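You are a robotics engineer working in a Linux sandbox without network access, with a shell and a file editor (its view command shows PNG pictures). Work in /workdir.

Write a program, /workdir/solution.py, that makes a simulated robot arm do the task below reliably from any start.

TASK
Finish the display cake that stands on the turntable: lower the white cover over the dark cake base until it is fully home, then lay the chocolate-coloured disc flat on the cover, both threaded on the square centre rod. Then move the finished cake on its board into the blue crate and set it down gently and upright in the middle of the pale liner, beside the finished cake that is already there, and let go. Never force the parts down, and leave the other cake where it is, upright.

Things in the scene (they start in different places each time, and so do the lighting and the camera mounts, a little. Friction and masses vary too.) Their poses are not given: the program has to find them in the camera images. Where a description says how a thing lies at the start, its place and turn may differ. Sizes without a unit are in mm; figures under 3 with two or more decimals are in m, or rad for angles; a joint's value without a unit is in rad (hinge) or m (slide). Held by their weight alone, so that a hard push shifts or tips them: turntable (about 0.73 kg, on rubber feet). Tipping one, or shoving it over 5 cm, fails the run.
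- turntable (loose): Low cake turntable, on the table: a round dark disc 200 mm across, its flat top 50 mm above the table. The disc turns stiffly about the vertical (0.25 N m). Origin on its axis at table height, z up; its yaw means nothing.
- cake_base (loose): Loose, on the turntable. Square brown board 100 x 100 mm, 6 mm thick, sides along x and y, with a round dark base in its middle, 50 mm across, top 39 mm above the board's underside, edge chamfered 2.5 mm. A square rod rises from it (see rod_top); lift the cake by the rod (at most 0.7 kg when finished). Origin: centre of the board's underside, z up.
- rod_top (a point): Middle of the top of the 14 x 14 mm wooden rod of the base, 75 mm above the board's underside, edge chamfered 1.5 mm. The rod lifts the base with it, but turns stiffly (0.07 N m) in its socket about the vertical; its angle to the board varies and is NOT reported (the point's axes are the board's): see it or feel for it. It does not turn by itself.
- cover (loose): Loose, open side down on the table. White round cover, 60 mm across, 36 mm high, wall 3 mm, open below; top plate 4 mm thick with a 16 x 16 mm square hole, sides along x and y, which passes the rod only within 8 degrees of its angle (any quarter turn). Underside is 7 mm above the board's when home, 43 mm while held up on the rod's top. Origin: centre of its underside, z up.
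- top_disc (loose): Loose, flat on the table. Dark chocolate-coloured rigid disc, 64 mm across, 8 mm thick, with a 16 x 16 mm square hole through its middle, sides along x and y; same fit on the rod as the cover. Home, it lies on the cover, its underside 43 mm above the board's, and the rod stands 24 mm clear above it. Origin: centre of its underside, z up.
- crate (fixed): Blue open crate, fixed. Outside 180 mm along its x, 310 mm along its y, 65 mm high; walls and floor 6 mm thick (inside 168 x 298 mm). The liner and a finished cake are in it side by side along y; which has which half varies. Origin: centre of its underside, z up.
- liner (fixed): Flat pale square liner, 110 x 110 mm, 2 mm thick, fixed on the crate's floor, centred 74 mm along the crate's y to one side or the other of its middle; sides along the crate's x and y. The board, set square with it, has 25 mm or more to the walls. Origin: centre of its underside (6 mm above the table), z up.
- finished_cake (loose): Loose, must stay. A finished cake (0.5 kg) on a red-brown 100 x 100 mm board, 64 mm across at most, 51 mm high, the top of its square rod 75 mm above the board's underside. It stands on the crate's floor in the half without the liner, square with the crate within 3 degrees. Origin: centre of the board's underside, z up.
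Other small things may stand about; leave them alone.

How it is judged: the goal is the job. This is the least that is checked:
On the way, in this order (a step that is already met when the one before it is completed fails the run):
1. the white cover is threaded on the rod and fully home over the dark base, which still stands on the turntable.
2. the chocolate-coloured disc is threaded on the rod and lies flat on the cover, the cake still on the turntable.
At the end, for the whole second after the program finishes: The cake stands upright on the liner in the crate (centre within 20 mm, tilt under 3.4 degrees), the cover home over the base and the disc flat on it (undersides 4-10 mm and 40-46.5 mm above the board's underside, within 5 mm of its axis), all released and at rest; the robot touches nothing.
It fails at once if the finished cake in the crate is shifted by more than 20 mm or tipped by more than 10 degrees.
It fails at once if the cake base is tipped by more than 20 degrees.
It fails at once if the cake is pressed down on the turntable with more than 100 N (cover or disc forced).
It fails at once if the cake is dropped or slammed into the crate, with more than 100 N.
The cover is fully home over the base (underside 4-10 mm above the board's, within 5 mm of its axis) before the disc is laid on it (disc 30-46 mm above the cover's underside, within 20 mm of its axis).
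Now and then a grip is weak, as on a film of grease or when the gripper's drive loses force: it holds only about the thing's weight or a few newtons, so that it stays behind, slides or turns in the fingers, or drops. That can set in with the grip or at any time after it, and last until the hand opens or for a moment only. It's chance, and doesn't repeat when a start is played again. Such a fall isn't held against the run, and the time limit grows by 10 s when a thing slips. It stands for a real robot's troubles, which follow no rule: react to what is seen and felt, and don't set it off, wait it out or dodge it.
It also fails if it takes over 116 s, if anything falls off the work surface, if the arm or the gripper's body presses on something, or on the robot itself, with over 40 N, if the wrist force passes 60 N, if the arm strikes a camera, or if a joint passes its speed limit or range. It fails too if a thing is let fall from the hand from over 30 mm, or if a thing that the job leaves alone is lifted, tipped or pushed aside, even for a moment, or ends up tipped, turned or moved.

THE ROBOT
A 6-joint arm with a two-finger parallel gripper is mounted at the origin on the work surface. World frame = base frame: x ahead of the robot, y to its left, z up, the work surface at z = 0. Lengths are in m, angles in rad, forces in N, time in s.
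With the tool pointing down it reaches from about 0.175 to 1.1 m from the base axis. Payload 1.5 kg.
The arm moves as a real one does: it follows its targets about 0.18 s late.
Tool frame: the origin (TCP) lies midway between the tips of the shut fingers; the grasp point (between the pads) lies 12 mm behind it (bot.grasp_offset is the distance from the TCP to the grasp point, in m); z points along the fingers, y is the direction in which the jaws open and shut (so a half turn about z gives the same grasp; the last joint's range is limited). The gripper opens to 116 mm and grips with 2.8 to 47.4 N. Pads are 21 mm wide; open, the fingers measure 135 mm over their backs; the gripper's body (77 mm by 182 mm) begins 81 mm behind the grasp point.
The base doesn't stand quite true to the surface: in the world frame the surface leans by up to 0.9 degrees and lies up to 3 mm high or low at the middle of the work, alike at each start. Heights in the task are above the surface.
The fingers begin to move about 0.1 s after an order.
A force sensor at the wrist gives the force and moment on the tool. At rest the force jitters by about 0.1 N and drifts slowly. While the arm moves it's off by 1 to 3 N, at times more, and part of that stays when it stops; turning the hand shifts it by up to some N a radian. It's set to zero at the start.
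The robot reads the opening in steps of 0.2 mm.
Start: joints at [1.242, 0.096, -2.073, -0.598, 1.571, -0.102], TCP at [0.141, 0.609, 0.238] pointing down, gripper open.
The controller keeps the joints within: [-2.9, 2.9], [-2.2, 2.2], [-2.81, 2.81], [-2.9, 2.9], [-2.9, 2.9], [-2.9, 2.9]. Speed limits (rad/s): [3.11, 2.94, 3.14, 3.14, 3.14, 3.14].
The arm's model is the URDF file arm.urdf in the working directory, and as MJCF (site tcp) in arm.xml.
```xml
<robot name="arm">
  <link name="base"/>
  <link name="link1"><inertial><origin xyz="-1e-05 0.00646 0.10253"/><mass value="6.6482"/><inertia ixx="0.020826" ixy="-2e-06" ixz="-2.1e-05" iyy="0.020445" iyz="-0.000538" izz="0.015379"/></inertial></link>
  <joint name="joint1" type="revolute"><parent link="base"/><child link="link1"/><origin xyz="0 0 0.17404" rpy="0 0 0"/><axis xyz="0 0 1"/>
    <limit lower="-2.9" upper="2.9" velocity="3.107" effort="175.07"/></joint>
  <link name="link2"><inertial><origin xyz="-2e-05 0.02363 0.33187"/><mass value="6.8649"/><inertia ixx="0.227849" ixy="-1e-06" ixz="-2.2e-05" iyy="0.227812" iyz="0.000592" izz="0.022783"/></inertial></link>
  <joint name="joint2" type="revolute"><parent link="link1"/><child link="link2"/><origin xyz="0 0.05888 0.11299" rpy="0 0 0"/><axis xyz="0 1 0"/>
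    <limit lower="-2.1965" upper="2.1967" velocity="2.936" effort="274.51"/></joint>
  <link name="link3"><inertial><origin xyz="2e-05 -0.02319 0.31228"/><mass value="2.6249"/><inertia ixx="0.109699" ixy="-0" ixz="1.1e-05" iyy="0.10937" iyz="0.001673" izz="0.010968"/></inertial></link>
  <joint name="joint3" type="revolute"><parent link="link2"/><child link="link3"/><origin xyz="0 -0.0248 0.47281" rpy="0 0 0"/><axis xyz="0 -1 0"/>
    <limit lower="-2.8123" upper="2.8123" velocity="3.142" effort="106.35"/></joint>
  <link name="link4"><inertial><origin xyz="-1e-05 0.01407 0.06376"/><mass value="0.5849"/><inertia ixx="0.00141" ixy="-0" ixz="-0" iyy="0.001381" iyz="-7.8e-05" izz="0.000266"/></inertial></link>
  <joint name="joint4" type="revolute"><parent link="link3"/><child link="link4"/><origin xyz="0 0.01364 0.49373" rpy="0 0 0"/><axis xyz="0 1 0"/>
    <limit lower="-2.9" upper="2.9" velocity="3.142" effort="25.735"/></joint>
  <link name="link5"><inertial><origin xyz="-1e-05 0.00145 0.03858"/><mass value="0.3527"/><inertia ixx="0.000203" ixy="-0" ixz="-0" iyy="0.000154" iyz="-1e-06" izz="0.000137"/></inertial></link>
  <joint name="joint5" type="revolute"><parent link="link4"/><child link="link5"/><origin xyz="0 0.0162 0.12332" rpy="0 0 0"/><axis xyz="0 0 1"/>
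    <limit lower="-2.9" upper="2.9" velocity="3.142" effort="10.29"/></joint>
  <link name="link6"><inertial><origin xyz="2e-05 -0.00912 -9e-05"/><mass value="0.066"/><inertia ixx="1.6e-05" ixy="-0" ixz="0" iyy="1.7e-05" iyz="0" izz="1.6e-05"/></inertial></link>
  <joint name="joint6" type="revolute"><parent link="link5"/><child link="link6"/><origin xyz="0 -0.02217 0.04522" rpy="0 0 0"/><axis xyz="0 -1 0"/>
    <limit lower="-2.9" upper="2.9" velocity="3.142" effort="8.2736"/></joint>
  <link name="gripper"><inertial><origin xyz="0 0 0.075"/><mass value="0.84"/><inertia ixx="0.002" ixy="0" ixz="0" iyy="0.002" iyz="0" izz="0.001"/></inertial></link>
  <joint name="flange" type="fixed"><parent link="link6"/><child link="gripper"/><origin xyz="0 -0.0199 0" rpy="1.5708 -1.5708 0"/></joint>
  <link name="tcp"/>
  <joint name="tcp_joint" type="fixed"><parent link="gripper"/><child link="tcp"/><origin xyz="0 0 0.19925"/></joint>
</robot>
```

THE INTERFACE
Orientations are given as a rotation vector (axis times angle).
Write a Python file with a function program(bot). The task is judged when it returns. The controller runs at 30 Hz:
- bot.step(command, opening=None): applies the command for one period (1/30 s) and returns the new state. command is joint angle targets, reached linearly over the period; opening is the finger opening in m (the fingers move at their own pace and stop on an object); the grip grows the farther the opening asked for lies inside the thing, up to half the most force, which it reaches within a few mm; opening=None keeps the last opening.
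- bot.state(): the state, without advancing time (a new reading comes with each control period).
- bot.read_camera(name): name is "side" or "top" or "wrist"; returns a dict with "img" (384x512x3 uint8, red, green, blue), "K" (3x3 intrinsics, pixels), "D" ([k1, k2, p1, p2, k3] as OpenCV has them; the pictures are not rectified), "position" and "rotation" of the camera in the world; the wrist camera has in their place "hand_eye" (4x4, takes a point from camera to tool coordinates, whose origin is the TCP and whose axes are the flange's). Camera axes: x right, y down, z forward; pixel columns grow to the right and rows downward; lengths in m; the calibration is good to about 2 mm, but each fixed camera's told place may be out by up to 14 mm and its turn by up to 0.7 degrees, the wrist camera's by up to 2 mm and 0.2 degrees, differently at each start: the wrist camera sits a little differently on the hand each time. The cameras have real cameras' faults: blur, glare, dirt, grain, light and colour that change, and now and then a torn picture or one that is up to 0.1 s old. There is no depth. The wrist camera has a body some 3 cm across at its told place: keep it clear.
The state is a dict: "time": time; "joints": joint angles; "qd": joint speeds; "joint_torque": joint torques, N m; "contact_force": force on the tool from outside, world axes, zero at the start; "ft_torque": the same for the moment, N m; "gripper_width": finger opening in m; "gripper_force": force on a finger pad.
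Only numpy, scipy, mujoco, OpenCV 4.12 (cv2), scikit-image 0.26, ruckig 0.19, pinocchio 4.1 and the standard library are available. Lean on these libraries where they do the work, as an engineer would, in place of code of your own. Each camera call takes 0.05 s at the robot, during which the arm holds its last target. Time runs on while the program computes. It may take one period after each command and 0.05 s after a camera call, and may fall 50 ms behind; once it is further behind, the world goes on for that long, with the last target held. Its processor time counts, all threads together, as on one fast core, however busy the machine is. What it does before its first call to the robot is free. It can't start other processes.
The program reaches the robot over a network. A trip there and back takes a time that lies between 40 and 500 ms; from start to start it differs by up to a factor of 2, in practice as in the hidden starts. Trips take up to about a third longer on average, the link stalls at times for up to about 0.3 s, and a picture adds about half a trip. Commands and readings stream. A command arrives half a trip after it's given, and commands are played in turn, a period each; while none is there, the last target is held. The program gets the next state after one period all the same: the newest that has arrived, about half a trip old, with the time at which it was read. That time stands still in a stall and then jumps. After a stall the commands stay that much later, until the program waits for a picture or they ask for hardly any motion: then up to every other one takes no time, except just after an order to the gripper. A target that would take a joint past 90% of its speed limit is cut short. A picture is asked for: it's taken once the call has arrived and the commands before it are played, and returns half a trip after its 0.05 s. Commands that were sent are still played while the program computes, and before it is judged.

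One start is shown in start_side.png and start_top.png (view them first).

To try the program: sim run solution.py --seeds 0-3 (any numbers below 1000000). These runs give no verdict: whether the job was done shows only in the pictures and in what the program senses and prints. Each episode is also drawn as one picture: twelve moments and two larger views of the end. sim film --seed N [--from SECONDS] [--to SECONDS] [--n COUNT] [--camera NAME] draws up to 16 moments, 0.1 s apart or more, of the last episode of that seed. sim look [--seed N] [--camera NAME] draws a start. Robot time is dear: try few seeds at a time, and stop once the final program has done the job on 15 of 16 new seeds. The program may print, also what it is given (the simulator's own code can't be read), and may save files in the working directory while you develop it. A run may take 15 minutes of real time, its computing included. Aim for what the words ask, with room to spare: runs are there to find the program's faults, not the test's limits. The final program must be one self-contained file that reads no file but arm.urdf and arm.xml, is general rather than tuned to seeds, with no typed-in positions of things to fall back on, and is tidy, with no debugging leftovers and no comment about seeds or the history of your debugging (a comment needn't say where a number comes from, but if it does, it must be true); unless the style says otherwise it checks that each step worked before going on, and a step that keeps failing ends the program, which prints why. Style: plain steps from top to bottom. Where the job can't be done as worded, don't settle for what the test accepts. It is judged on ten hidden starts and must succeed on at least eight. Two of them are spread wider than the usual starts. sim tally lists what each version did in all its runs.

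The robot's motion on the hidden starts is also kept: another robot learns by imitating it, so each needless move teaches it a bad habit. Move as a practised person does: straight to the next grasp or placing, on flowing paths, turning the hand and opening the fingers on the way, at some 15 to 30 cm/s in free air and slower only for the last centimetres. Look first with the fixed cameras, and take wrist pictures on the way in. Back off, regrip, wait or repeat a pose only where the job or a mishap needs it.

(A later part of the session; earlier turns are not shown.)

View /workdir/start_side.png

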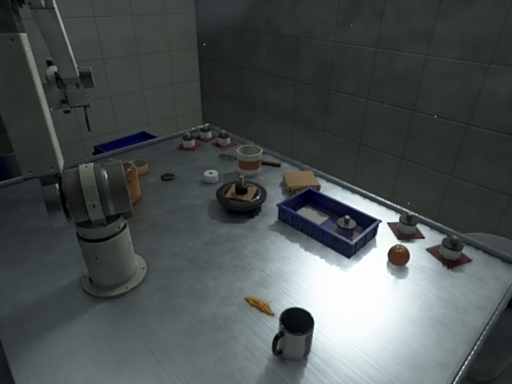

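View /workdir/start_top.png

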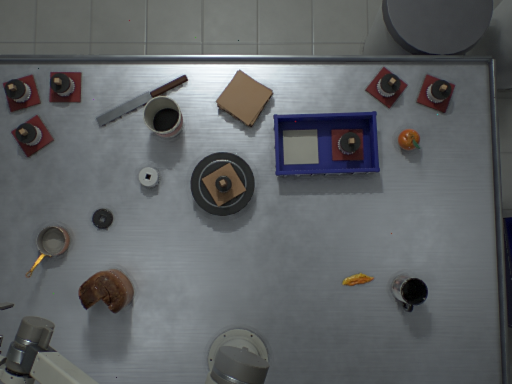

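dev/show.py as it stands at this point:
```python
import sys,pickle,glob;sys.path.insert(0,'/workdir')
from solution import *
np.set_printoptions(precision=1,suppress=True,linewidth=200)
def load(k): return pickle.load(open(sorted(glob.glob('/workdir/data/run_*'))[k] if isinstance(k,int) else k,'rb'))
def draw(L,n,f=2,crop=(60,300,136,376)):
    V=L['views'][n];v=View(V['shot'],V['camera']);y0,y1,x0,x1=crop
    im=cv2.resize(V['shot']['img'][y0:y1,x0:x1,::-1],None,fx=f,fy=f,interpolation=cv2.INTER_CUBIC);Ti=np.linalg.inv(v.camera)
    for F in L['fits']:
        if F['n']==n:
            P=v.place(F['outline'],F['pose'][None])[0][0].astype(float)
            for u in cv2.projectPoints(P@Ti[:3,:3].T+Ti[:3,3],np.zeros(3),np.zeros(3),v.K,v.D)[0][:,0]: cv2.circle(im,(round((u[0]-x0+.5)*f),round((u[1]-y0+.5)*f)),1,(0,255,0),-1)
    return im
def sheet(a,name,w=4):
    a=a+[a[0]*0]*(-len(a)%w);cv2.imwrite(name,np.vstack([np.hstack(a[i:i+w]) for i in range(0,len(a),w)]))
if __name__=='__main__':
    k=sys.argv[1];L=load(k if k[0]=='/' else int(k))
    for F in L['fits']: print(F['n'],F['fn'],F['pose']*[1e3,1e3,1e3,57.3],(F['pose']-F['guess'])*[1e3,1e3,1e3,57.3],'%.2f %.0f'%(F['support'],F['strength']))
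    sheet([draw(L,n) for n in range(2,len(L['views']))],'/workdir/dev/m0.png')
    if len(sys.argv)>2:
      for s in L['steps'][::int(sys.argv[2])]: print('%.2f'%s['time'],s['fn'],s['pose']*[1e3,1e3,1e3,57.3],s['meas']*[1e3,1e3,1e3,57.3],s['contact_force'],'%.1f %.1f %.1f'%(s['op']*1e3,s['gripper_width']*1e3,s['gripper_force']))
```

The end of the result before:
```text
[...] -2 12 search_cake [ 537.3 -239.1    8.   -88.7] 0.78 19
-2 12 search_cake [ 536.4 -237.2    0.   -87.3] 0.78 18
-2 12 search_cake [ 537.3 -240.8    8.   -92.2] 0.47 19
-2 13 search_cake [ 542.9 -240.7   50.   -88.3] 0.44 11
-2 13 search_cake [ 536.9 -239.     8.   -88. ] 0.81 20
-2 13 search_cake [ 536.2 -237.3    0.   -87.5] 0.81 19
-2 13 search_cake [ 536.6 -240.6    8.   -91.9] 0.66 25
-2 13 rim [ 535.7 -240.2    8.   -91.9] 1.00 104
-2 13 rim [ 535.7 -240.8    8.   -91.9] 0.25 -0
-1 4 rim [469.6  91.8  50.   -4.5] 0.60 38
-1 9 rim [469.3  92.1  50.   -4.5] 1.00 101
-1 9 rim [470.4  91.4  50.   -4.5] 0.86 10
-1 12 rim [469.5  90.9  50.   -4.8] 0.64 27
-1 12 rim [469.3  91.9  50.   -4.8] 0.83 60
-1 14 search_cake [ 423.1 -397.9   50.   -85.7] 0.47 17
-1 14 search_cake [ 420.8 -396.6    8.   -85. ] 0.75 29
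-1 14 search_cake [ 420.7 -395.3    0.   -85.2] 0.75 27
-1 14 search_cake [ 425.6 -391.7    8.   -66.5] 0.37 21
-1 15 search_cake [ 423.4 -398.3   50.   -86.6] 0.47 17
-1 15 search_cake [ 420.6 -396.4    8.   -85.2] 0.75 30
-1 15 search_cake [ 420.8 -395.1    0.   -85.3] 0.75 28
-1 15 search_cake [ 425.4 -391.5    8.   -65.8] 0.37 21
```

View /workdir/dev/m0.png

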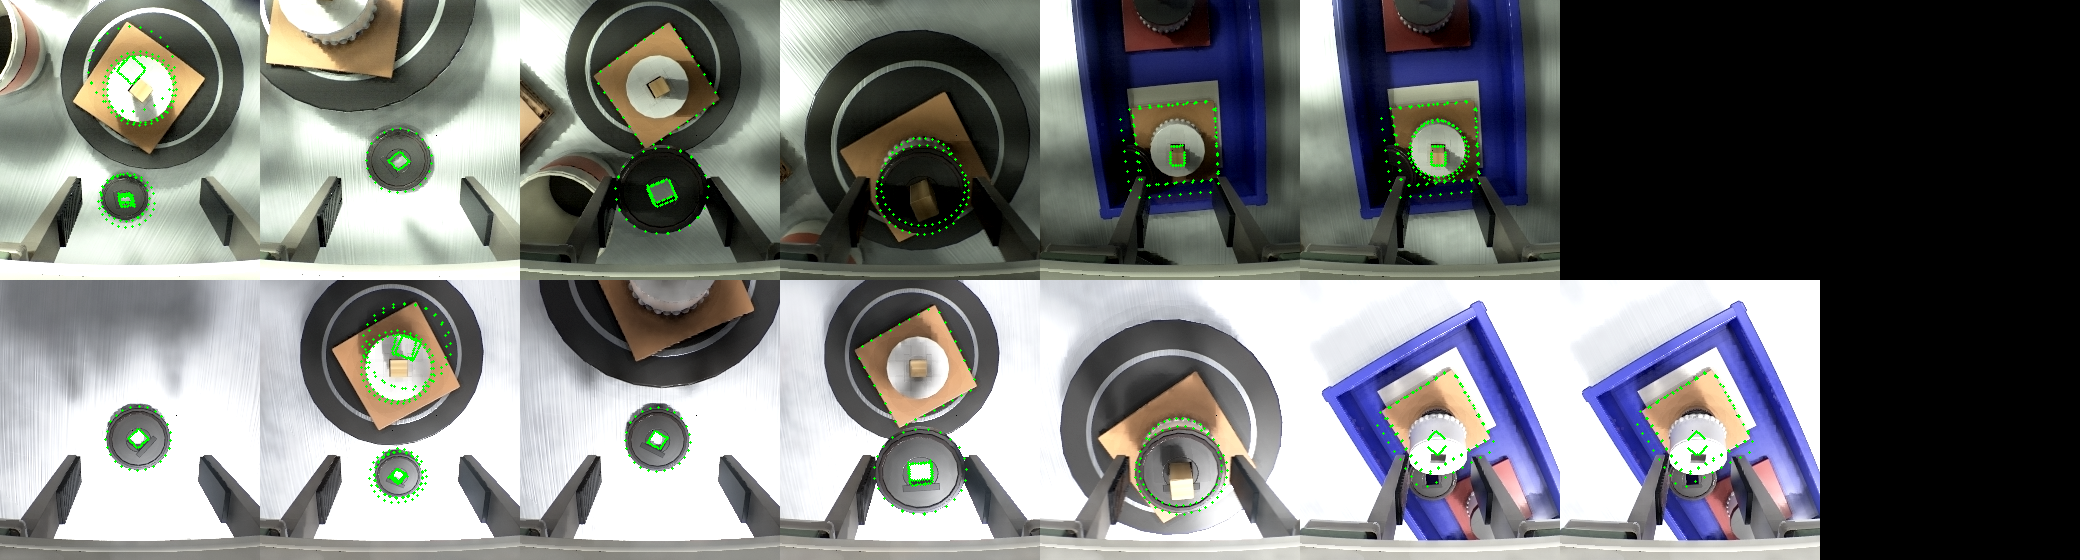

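```bash
cd /workdir; python - <<'E'
import sys;sys.path.insert(0,'dev')
from show import *
S=load(-1)['steps'];prev=None
for s in S:
    k=(s['fn'],round(s['gripper_force']/4))
    if k!=prev and 13<s['time']<33: print('%.2f'%s['time'],s['fn'],s['meas']*[1e3,1e3,1e3,57.3],'%.1f %.1f %.1f'%(s['op']*1e3,s['gripper_width']*1e3,s['gripper_force']))
    prev=k
E
```

```bash
cd /workdir; sim run solution.py --seeds 1000-1007 | grep -v printed
```

```text
14.12 look [440.9 364.9  92.3 -80.6] 84.0 84.1 0.0
14.87 pick_up [439.7 400.   85.1 -80. ] 84.0 84.1 0.0
16.40 grasp [441.5 400.4  11.7 -36.1] 62.0 84.1 0.0
16.90 grasp [444.6 398.3   2.3 -36.3] 62.0 63.3 13.6
16.93 carry_to_rod [444.7 398.4   2.3 -36.3] 62.0 63.0 22.7
17.09 carry_to_rod [444.7 398.3   2.1 -36.3] 62.0 63.3 7.5
17.12 carry_to_rod [444.6 398.3   2.  -36.3] 62.0 63.7 3.1
17.52 carry_to_rod [444.1 397.8   6.1 -36.3] 62.0 63.1 0.4
17.68 travel [446.3 399.4  27.5 -36.3] 84.0 62.1 0.0
18.73 look [441.9 390.7 134.2 -37.9] 84.0 84.1 0.0
19.71 travel [444.3 397.9 161.9 -37.7] 84.0 84.1 0.0
20.73 look [449.  400.7 114.3 -71.8] 84.0 84.1 0.0
21.89 pick_up [444.1 397.6  85.  -85.2] 84.0 84.1 0.0
23.43 grasp [441.8 395.1   9.4 -41.4] 62.0 84.1 0.0
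23.90 grasp [442.6 396.3   1.6 -41.3] 62.0 63.7 4.5
23.93 carry_to_rod [442.8 396.5   1.7 -41.3] 62.0 63.0 22.2
25.86 look [474.7 202.1 166.5 -85.9] 62.0 63.0 23.7
26.19 look [476.4 165.9 177.5 -93.8] 62.0 63.8 0.0
26.66 travel [475.1 162.7 176.5 -94.5] 84.0 62.1 0.0
27.20 look [474.3 162.2 175.1 -94.5] 84.0 83.6 0.0
28.15 travel [475.1 162.2 162.1 -94.6] 84.0 84.1 0.0
29.19 look [479.  228.1 120.  -90.4] 84.0 84.1 0.0
30.31 pick_up [477.2 233.5  85.1 -90.1] 84.0 84.1 0.0
31.73 grasp [ 475.6  232.2   12.7 -122.1] 62.0 84.1 0.0
32.27 grasp [ 476.8  233.9    1.9 -122. ] 62.0 63.7 3.6
32.27 carry_to_rod [ 476.9  233.9    1.9 -122. ] 62.0 63.5 8.5
32.31 carry_to_rod [ 477.   234.     1.9 -122. ] 62.0 63.0 23.1
```

```text
seed 1000: ran (37.94 s, 0.52 s of it while the program computed)
  peaks (forces smoothed over 0.04 s; joint_speed as a share of its limit): {'wrist_N': 7.82, 'joint_speed': 0.34}
    Mishap: the cover slipped out of the fingers.
    The finished cake stands on the liner.
seed 1001: ran (35.17 s, 0.35 s of it while the program computed)
  peaks (forces smoothed over 0.04 s; joint_speed as a share of its limit): {'wrist_N': 7.42, 'joint_speed': 0.53}
    The finished cake stands on the liner.
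seed 1002: ran (33.26 s, 0.39 s of it while the program computed)
  peaks (forces smoothed over 0.04 s; joint_speed as a share of its limit): {'wrist_N': 7.2, 'joint_speed': 0.62}
    The finished cake stands on the liner.
seed 1003: ran (38.83 s, 0.53 s of it while the program computed)
  peaks (forces smoothed over 0.04 s; joint_speed as a share of its limit): {'wrist_N': 6.85, 'joint_speed': 0.37}
    Mishap: the cover slipped out of the fingers.
    The finished cake stands on the liner.
seed 1004: ran (32.84 s, 0.28 s of it while the program computed)
  peaks (forces smoothed over 0.04 s; joint_speed as a share of its limit): {'wrist_N': 6.37, 'joint_speed': 0.52}
    The finished cake stands on the liner.
seed 1005: ran (34.48 s, 0.4 s of it while the program computed)
  peaks (forces smoothed over 0.04 s; joint_speed as a share of its limit): {'wrist_N': 7.31, 'joint_speed': 0.41}
    The finished cake stands on the liner.
seed 1006: ran (36.53 s, 0.36 s of it while the program computed)
  peaks (forces smoothed over 0.04 s; joint_speed as a share of its limit): {'wrist_N': 7.32, 'joint_speed': 0.57}
    The finished cake stands on the liner.
seed 1007: ran (34.39 s, 0.39 s of it while the program computed)
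  peaks (forces smoothed over 0.04 s; joint_speed as a share of its limit): {'wrist_N': 8.78, 'joint_speed': 0.45}
    The finished cake stands on the liner.
seed 1000 drawn, picture: /workdir/pics/film_33_1000.png
seed 1001 drawn, picture: /workdir/pics/film_33_1001.png
seed 1002 drawn, picture: /workdir/pics/film_33_1002.png
seed 1003 drawn, picture: /workdir/pics/film_33_1003.png
seed 1004 drawn, picture: /workdir/pics/film_33_1004.png
seed 1005 drawn, picture: /workdir/pics/film_33_1005.png
seed 1006 drawn, picture: /workdir/pics/film_33_1006.png
seed 1007 drawn, picture: /workdir/pics/film_33_1007.png
8 run
```

```bash
cd /workdir; cat > dev/ends.py <<'E'
import cv2,numpy as np,sys,glob
a=[]
for s in range(int(sys.argv[1]),int(sys.argv[2])+1):
    im=cv2.imread(sorted(glob.glob(f'pics/film_*_{s}.png'))[-1])[675:]
    im=(255*(im/255)**.75).astype('u1');a.append(np.hstack([im[20:380,130:470],im[20:380,700:1160]]))
cv2.imwrite('dev/m0.png',np.vstack([np.hstack(a[i:i+2]) for i in range(0,len(a),2)]))
E
python dev/ends.py 1000 1007
```

View /workdir/dev/m0.png

View /workdir/pics/film_33_1006.png

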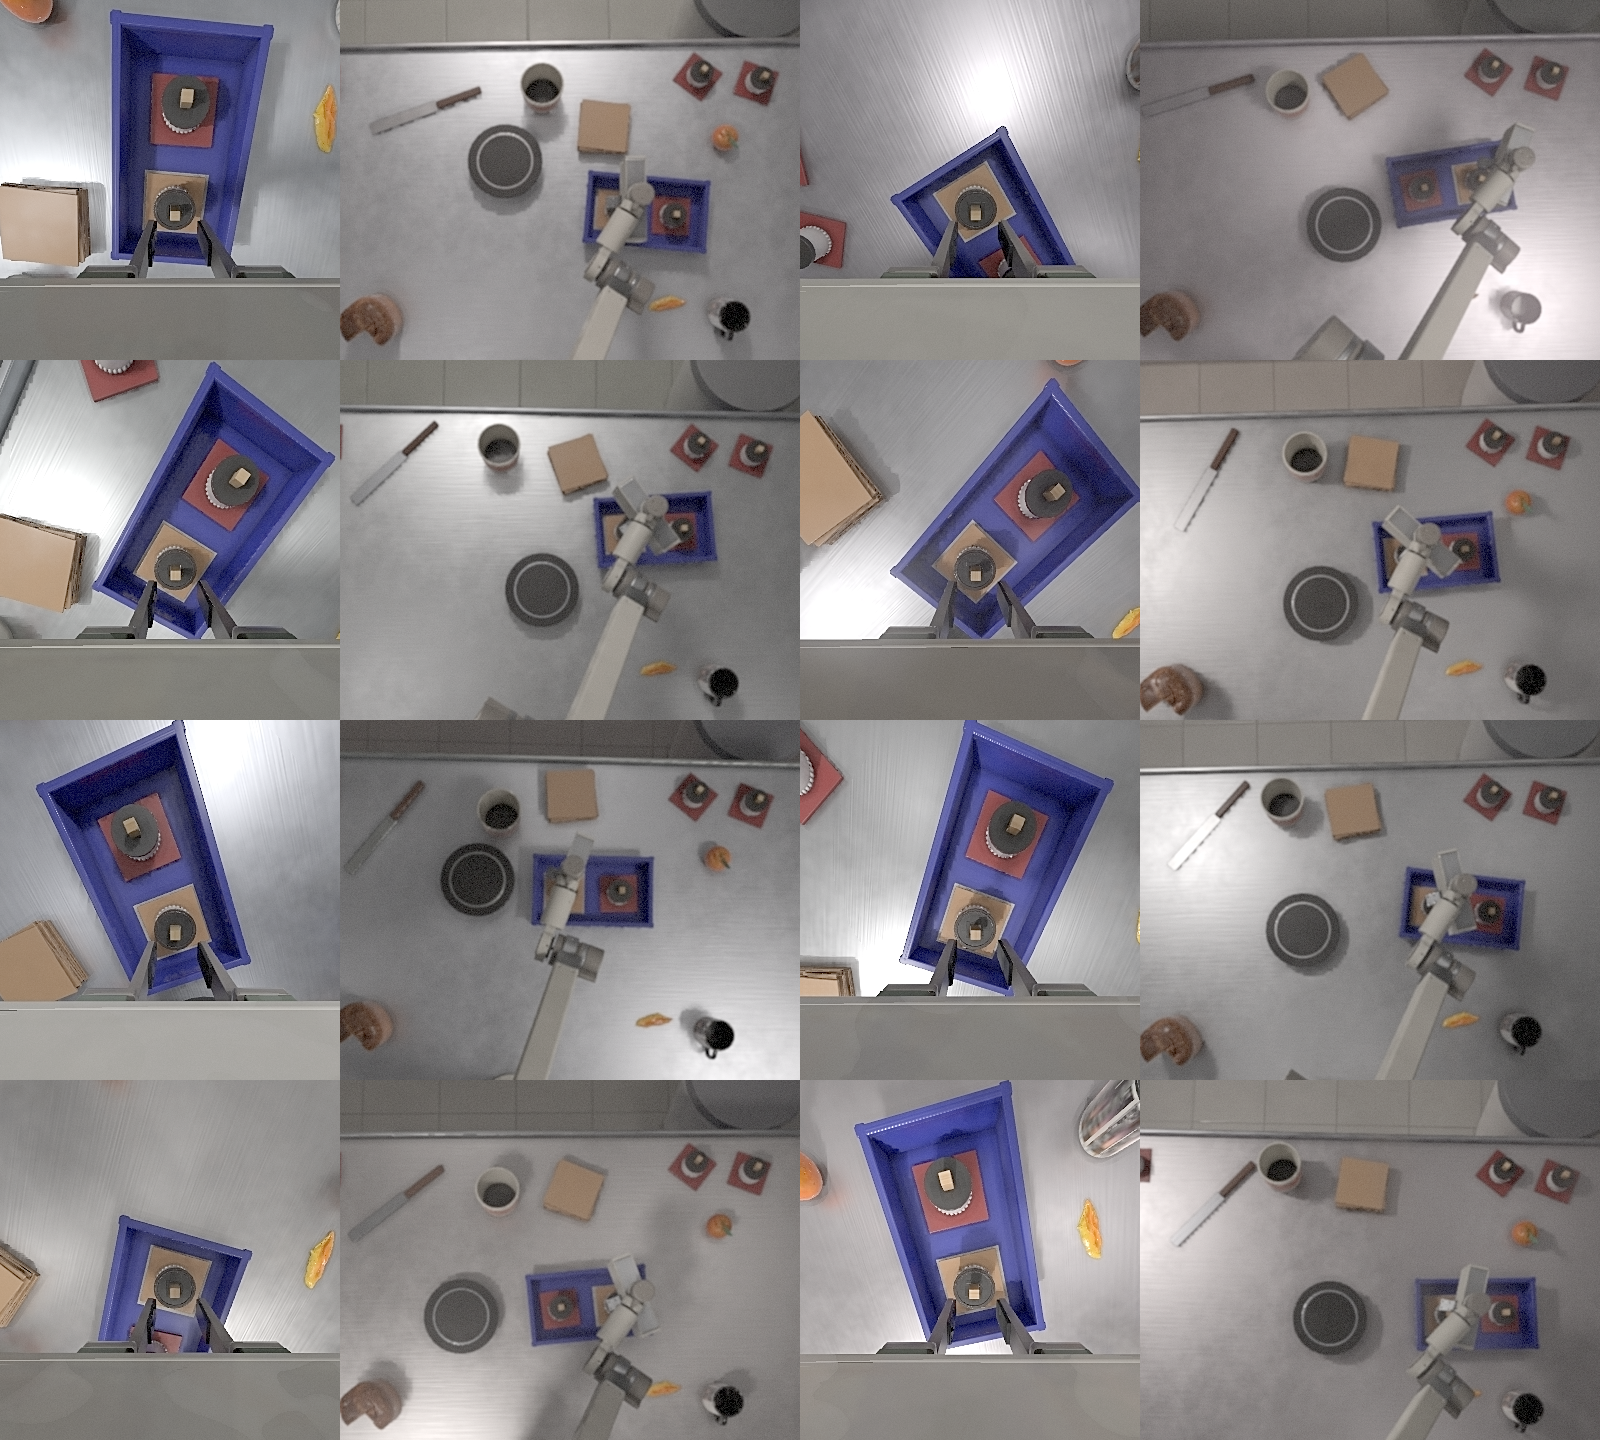

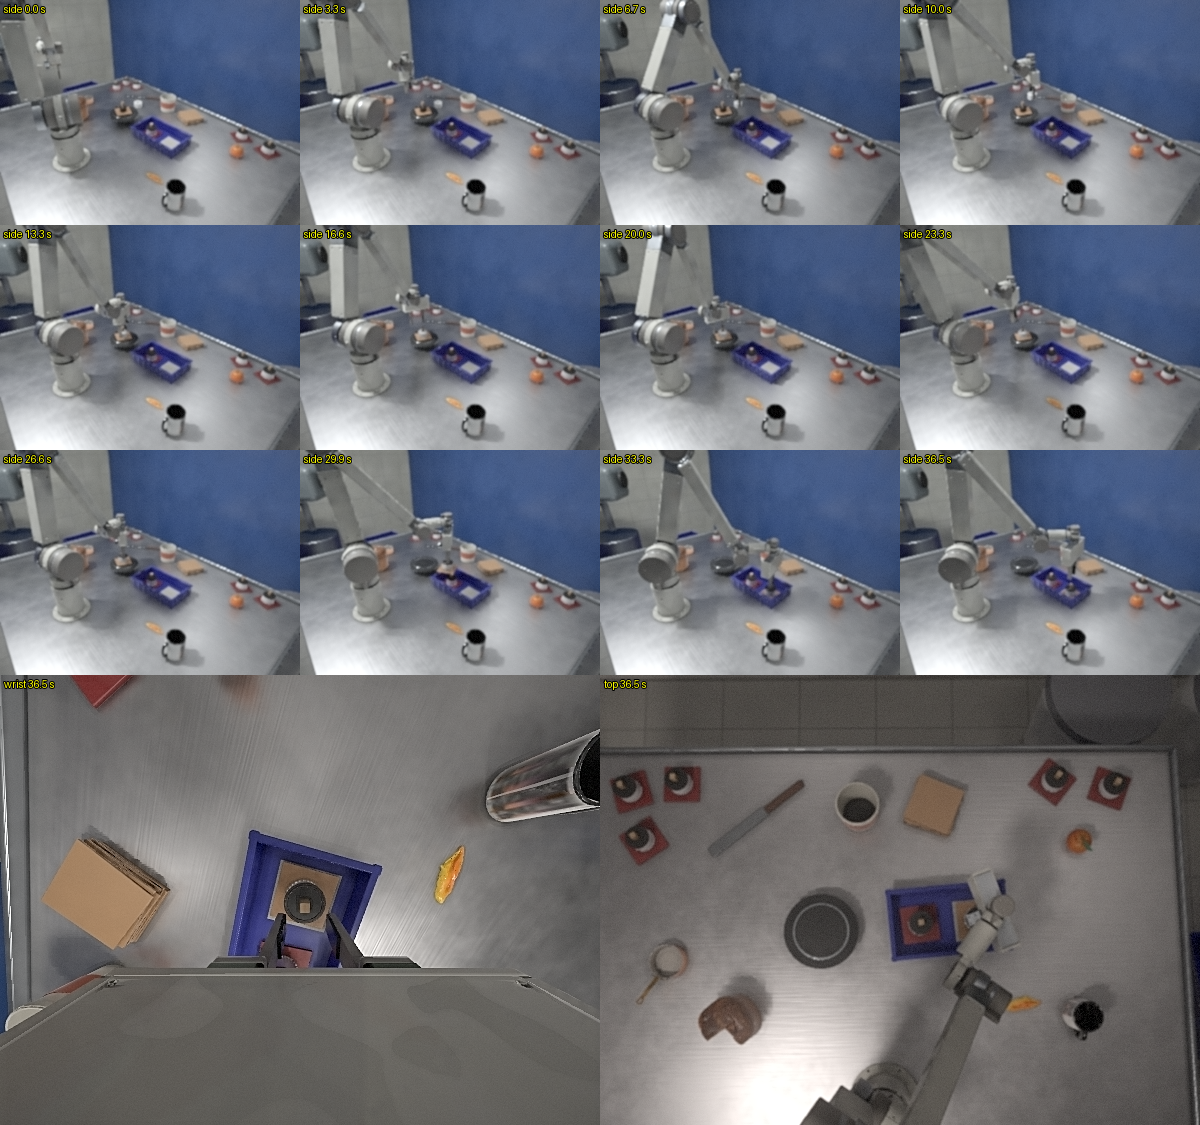

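```bash
cd /workdir; sim run solution.py --seeds 1008-1015 | grep -v -e printed -e drawn; python dev/ends.py 1008 1015; sim tally solution.py
```

View /workdir/dev/m0.png

```text
seed 1008: ran (32.64 s, 0.4 s of it while the program computed)
  peaks (forces smoothed over 0.04 s; joint_speed as a share of its limit): {'wrist_N': 6.54, 'joint_speed': 0.22}
    The finished cake stands on the liner.
seed 1009: ran (34.51 s, 0.4 s of it while the program computed)
  peaks (forces smoothed over 0.04 s; joint_speed as a share of its limit): {'wrist_N': 7.86, 'joint_speed': 0.65}
    The finished cake stands on the liner.
seed 1010: ran (31.12 s, 0.36 s of it while the program computed)
  peaks (forces smoothed over 0.04 s; joint_speed as a share of its limit): {'wrist_N': 7.47, 'joint_speed': 0.33}
    The finished cake stands on the liner.
seed 1011: ran (40.5 s, 0.52 s of it while the program computed)
  peaks (forces smoothed over 0.04 s; joint_speed as a share of its limit): {'wrist_N': 8.16, 'joint_speed': 0.35}
    Mishap: the cover slipped out of the fingers.
    The finished cake stands on the liner.
seed 1012: ran (32.96 s, 0.12 s of it while the program computed)
  peaks (forces smoothed over 0.04 s; joint_speed as a share of its limit): {'wrist_N': 8.04, 'joint_speed': 0.41}
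    The finished cake stands on the liner.
seed 1013: ran (35.13 s, 0.37 s of it while the program computed)
  peaks (forces smoothed over 0.04 s; joint_speed as a share of its limit): {'wrist_N': 7.45, 'joint_speed': 0.54}
    The finished cake stands on the liner.
seed 1014: ran (31.55 s, 0.38 s of it while the program computed)
  peaks (forces smoothed over 0.04 s; joint_speed as a share of its limit): {'wrist_N': 7.46, 'joint_speed': 0.5}
    The finished cake stands on the liner.
seed 1015: ran (34.0 s, 0.38 s of it while the program computed)
  peaks (forces smoothed over 0.04 s; joint_speed as a share of its limit): {'wrist_N': 6.68, 'joint_speed': 0.47}
    The finished cake stands on the liner.
8 run
versions 1-2: 3 runs
version 3, dev/explore.py: 1 runs, on seeds 0; peak wrist force 27 N, highest fall 0 mm, largest shift of a thing to be left alone 0 mm
version 4, dev/run.py: 1 runs, on seeds 1; peak wrist force 6 N, highest fall 0 mm, largest shift of a thing to be left alone 0 mm
version 5, dev/run.py: 1 runs, on seeds 1; peak wrist force 11 N, highest fall 1 mm, largest shift of a thing to be left alone 0 mm
version 6, dev/run.py: 4 runs, on seeds 2-5; peak wrist force 8 N, highest fall 1 mm, largest shift of a thing to be left alone 0 mm
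version 7, dev/run.py: 6 runs, on seeds 6-11; peak wrist force 25 N, highest fall 1 mm, largest shift of a thing to be left alone 0 mm
version 8, dev/run.py: 1 runs, on seeds 32; peak wrist force 9 N, highest fall 1 mm, largest shift of a thing to be left alone 0 mm
version 9, dev/run.py: 1 runs, on seeds 55; peak wrist force 35 N, highest fall 1 mm, largest shift of a thing to be left alone 0 mm
version 10, dev/run.py: 1 runs, on seeds 18; peak wrist force 7 N, highest fall 106 mm, largest shift of a thing to be left alone 0 mm
version 11, dev/run.py: 2 runs, on seeds 33-34; peak wrist force 59 N, highest fall 72 mm, largest shift of a thing to be left alone 0 mm
version 12, dev/run.py: 2 runs, on seeds 37-38; peak wrist force 62 N, highest fall 94 mm, largest shift of a thing to be left alone 0 mm
version 13, dev/run.py: 2 runs, on seeds 37-38; peak wrist force 7 N, highest fall 88 mm, largest shift of a thing to be left alone 0 mm
version 14, solution.py as it stands: 16 runs, on seeds 1000-1015; peak wrist force 9 N, highest fall 1 mm, largest shift of a thing to be left alone 0 mm
```

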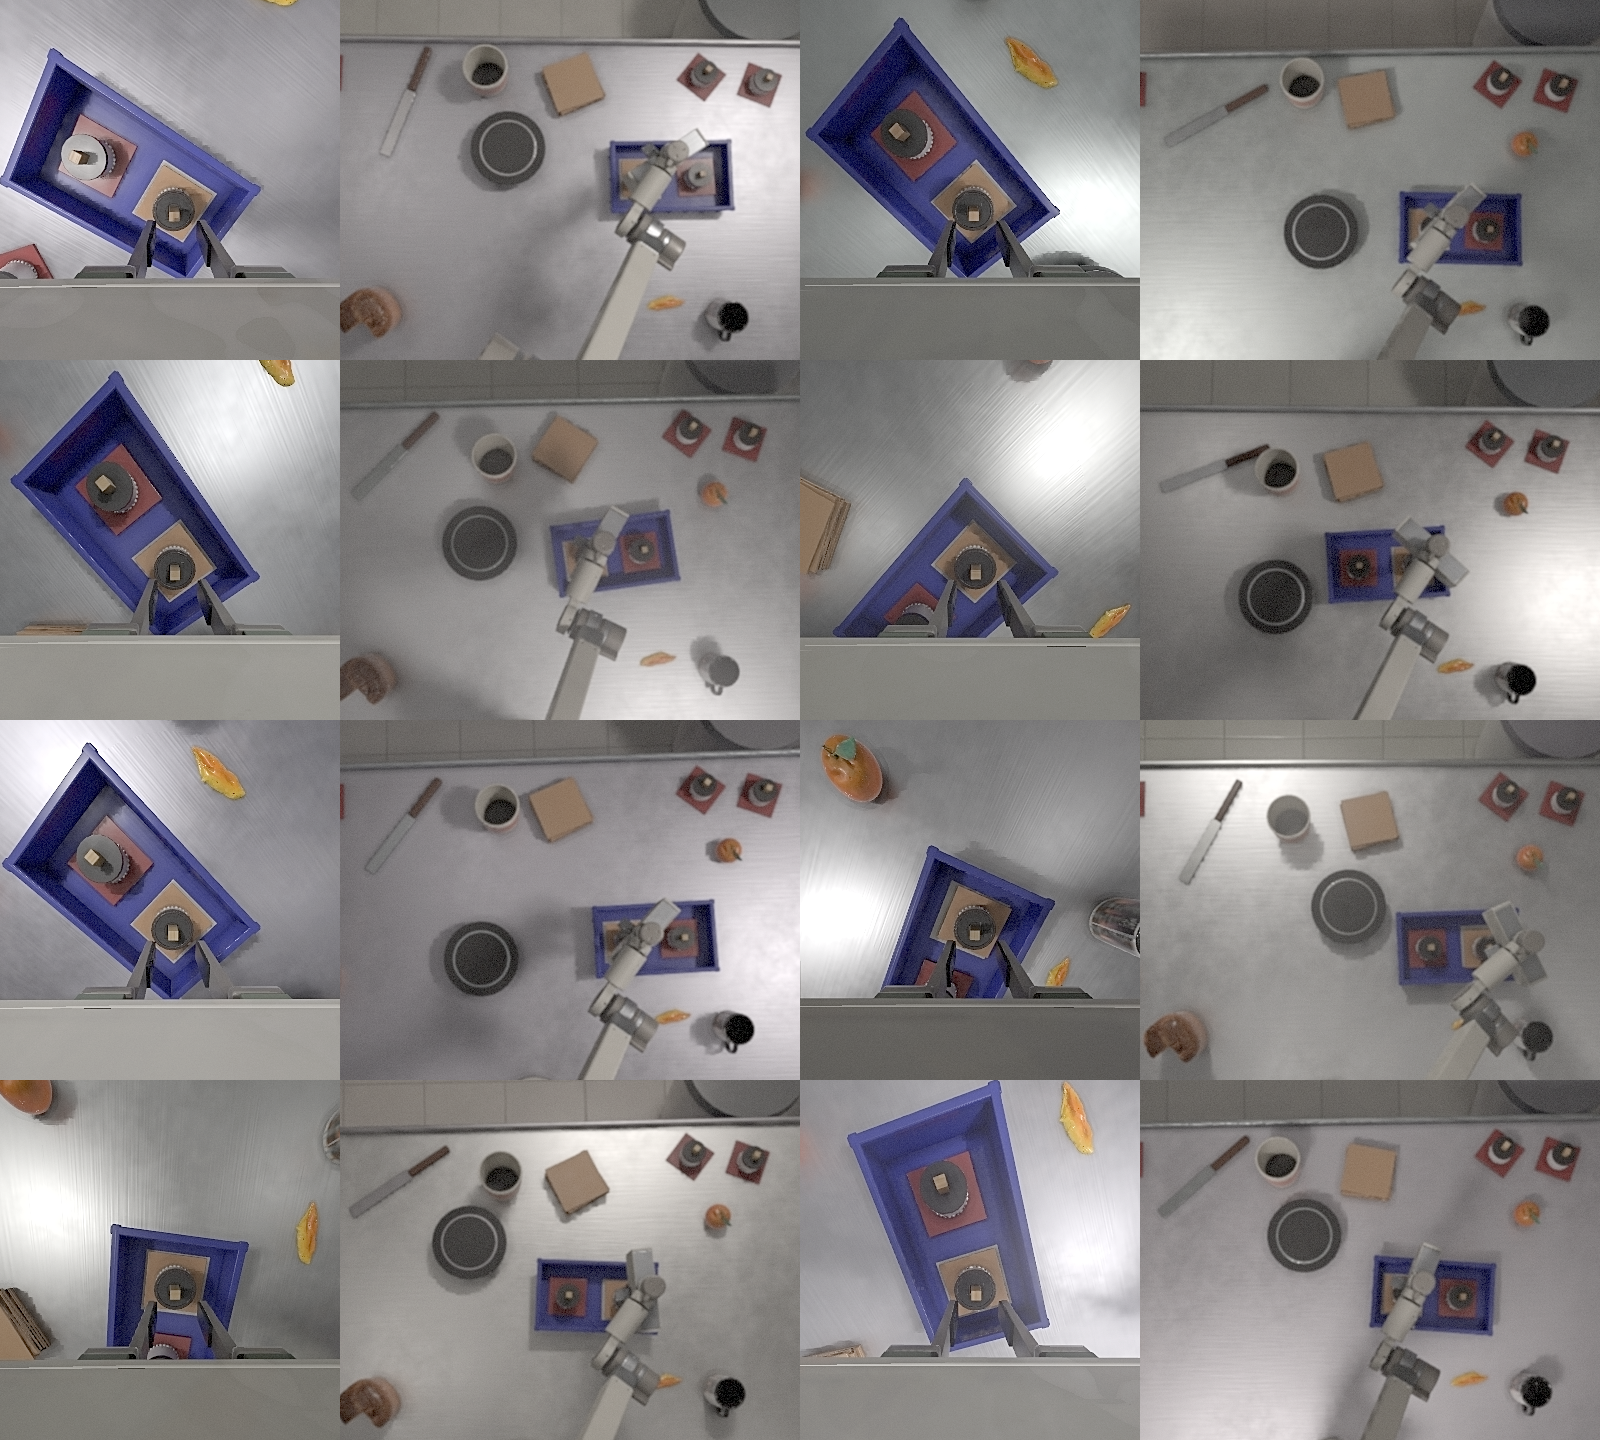

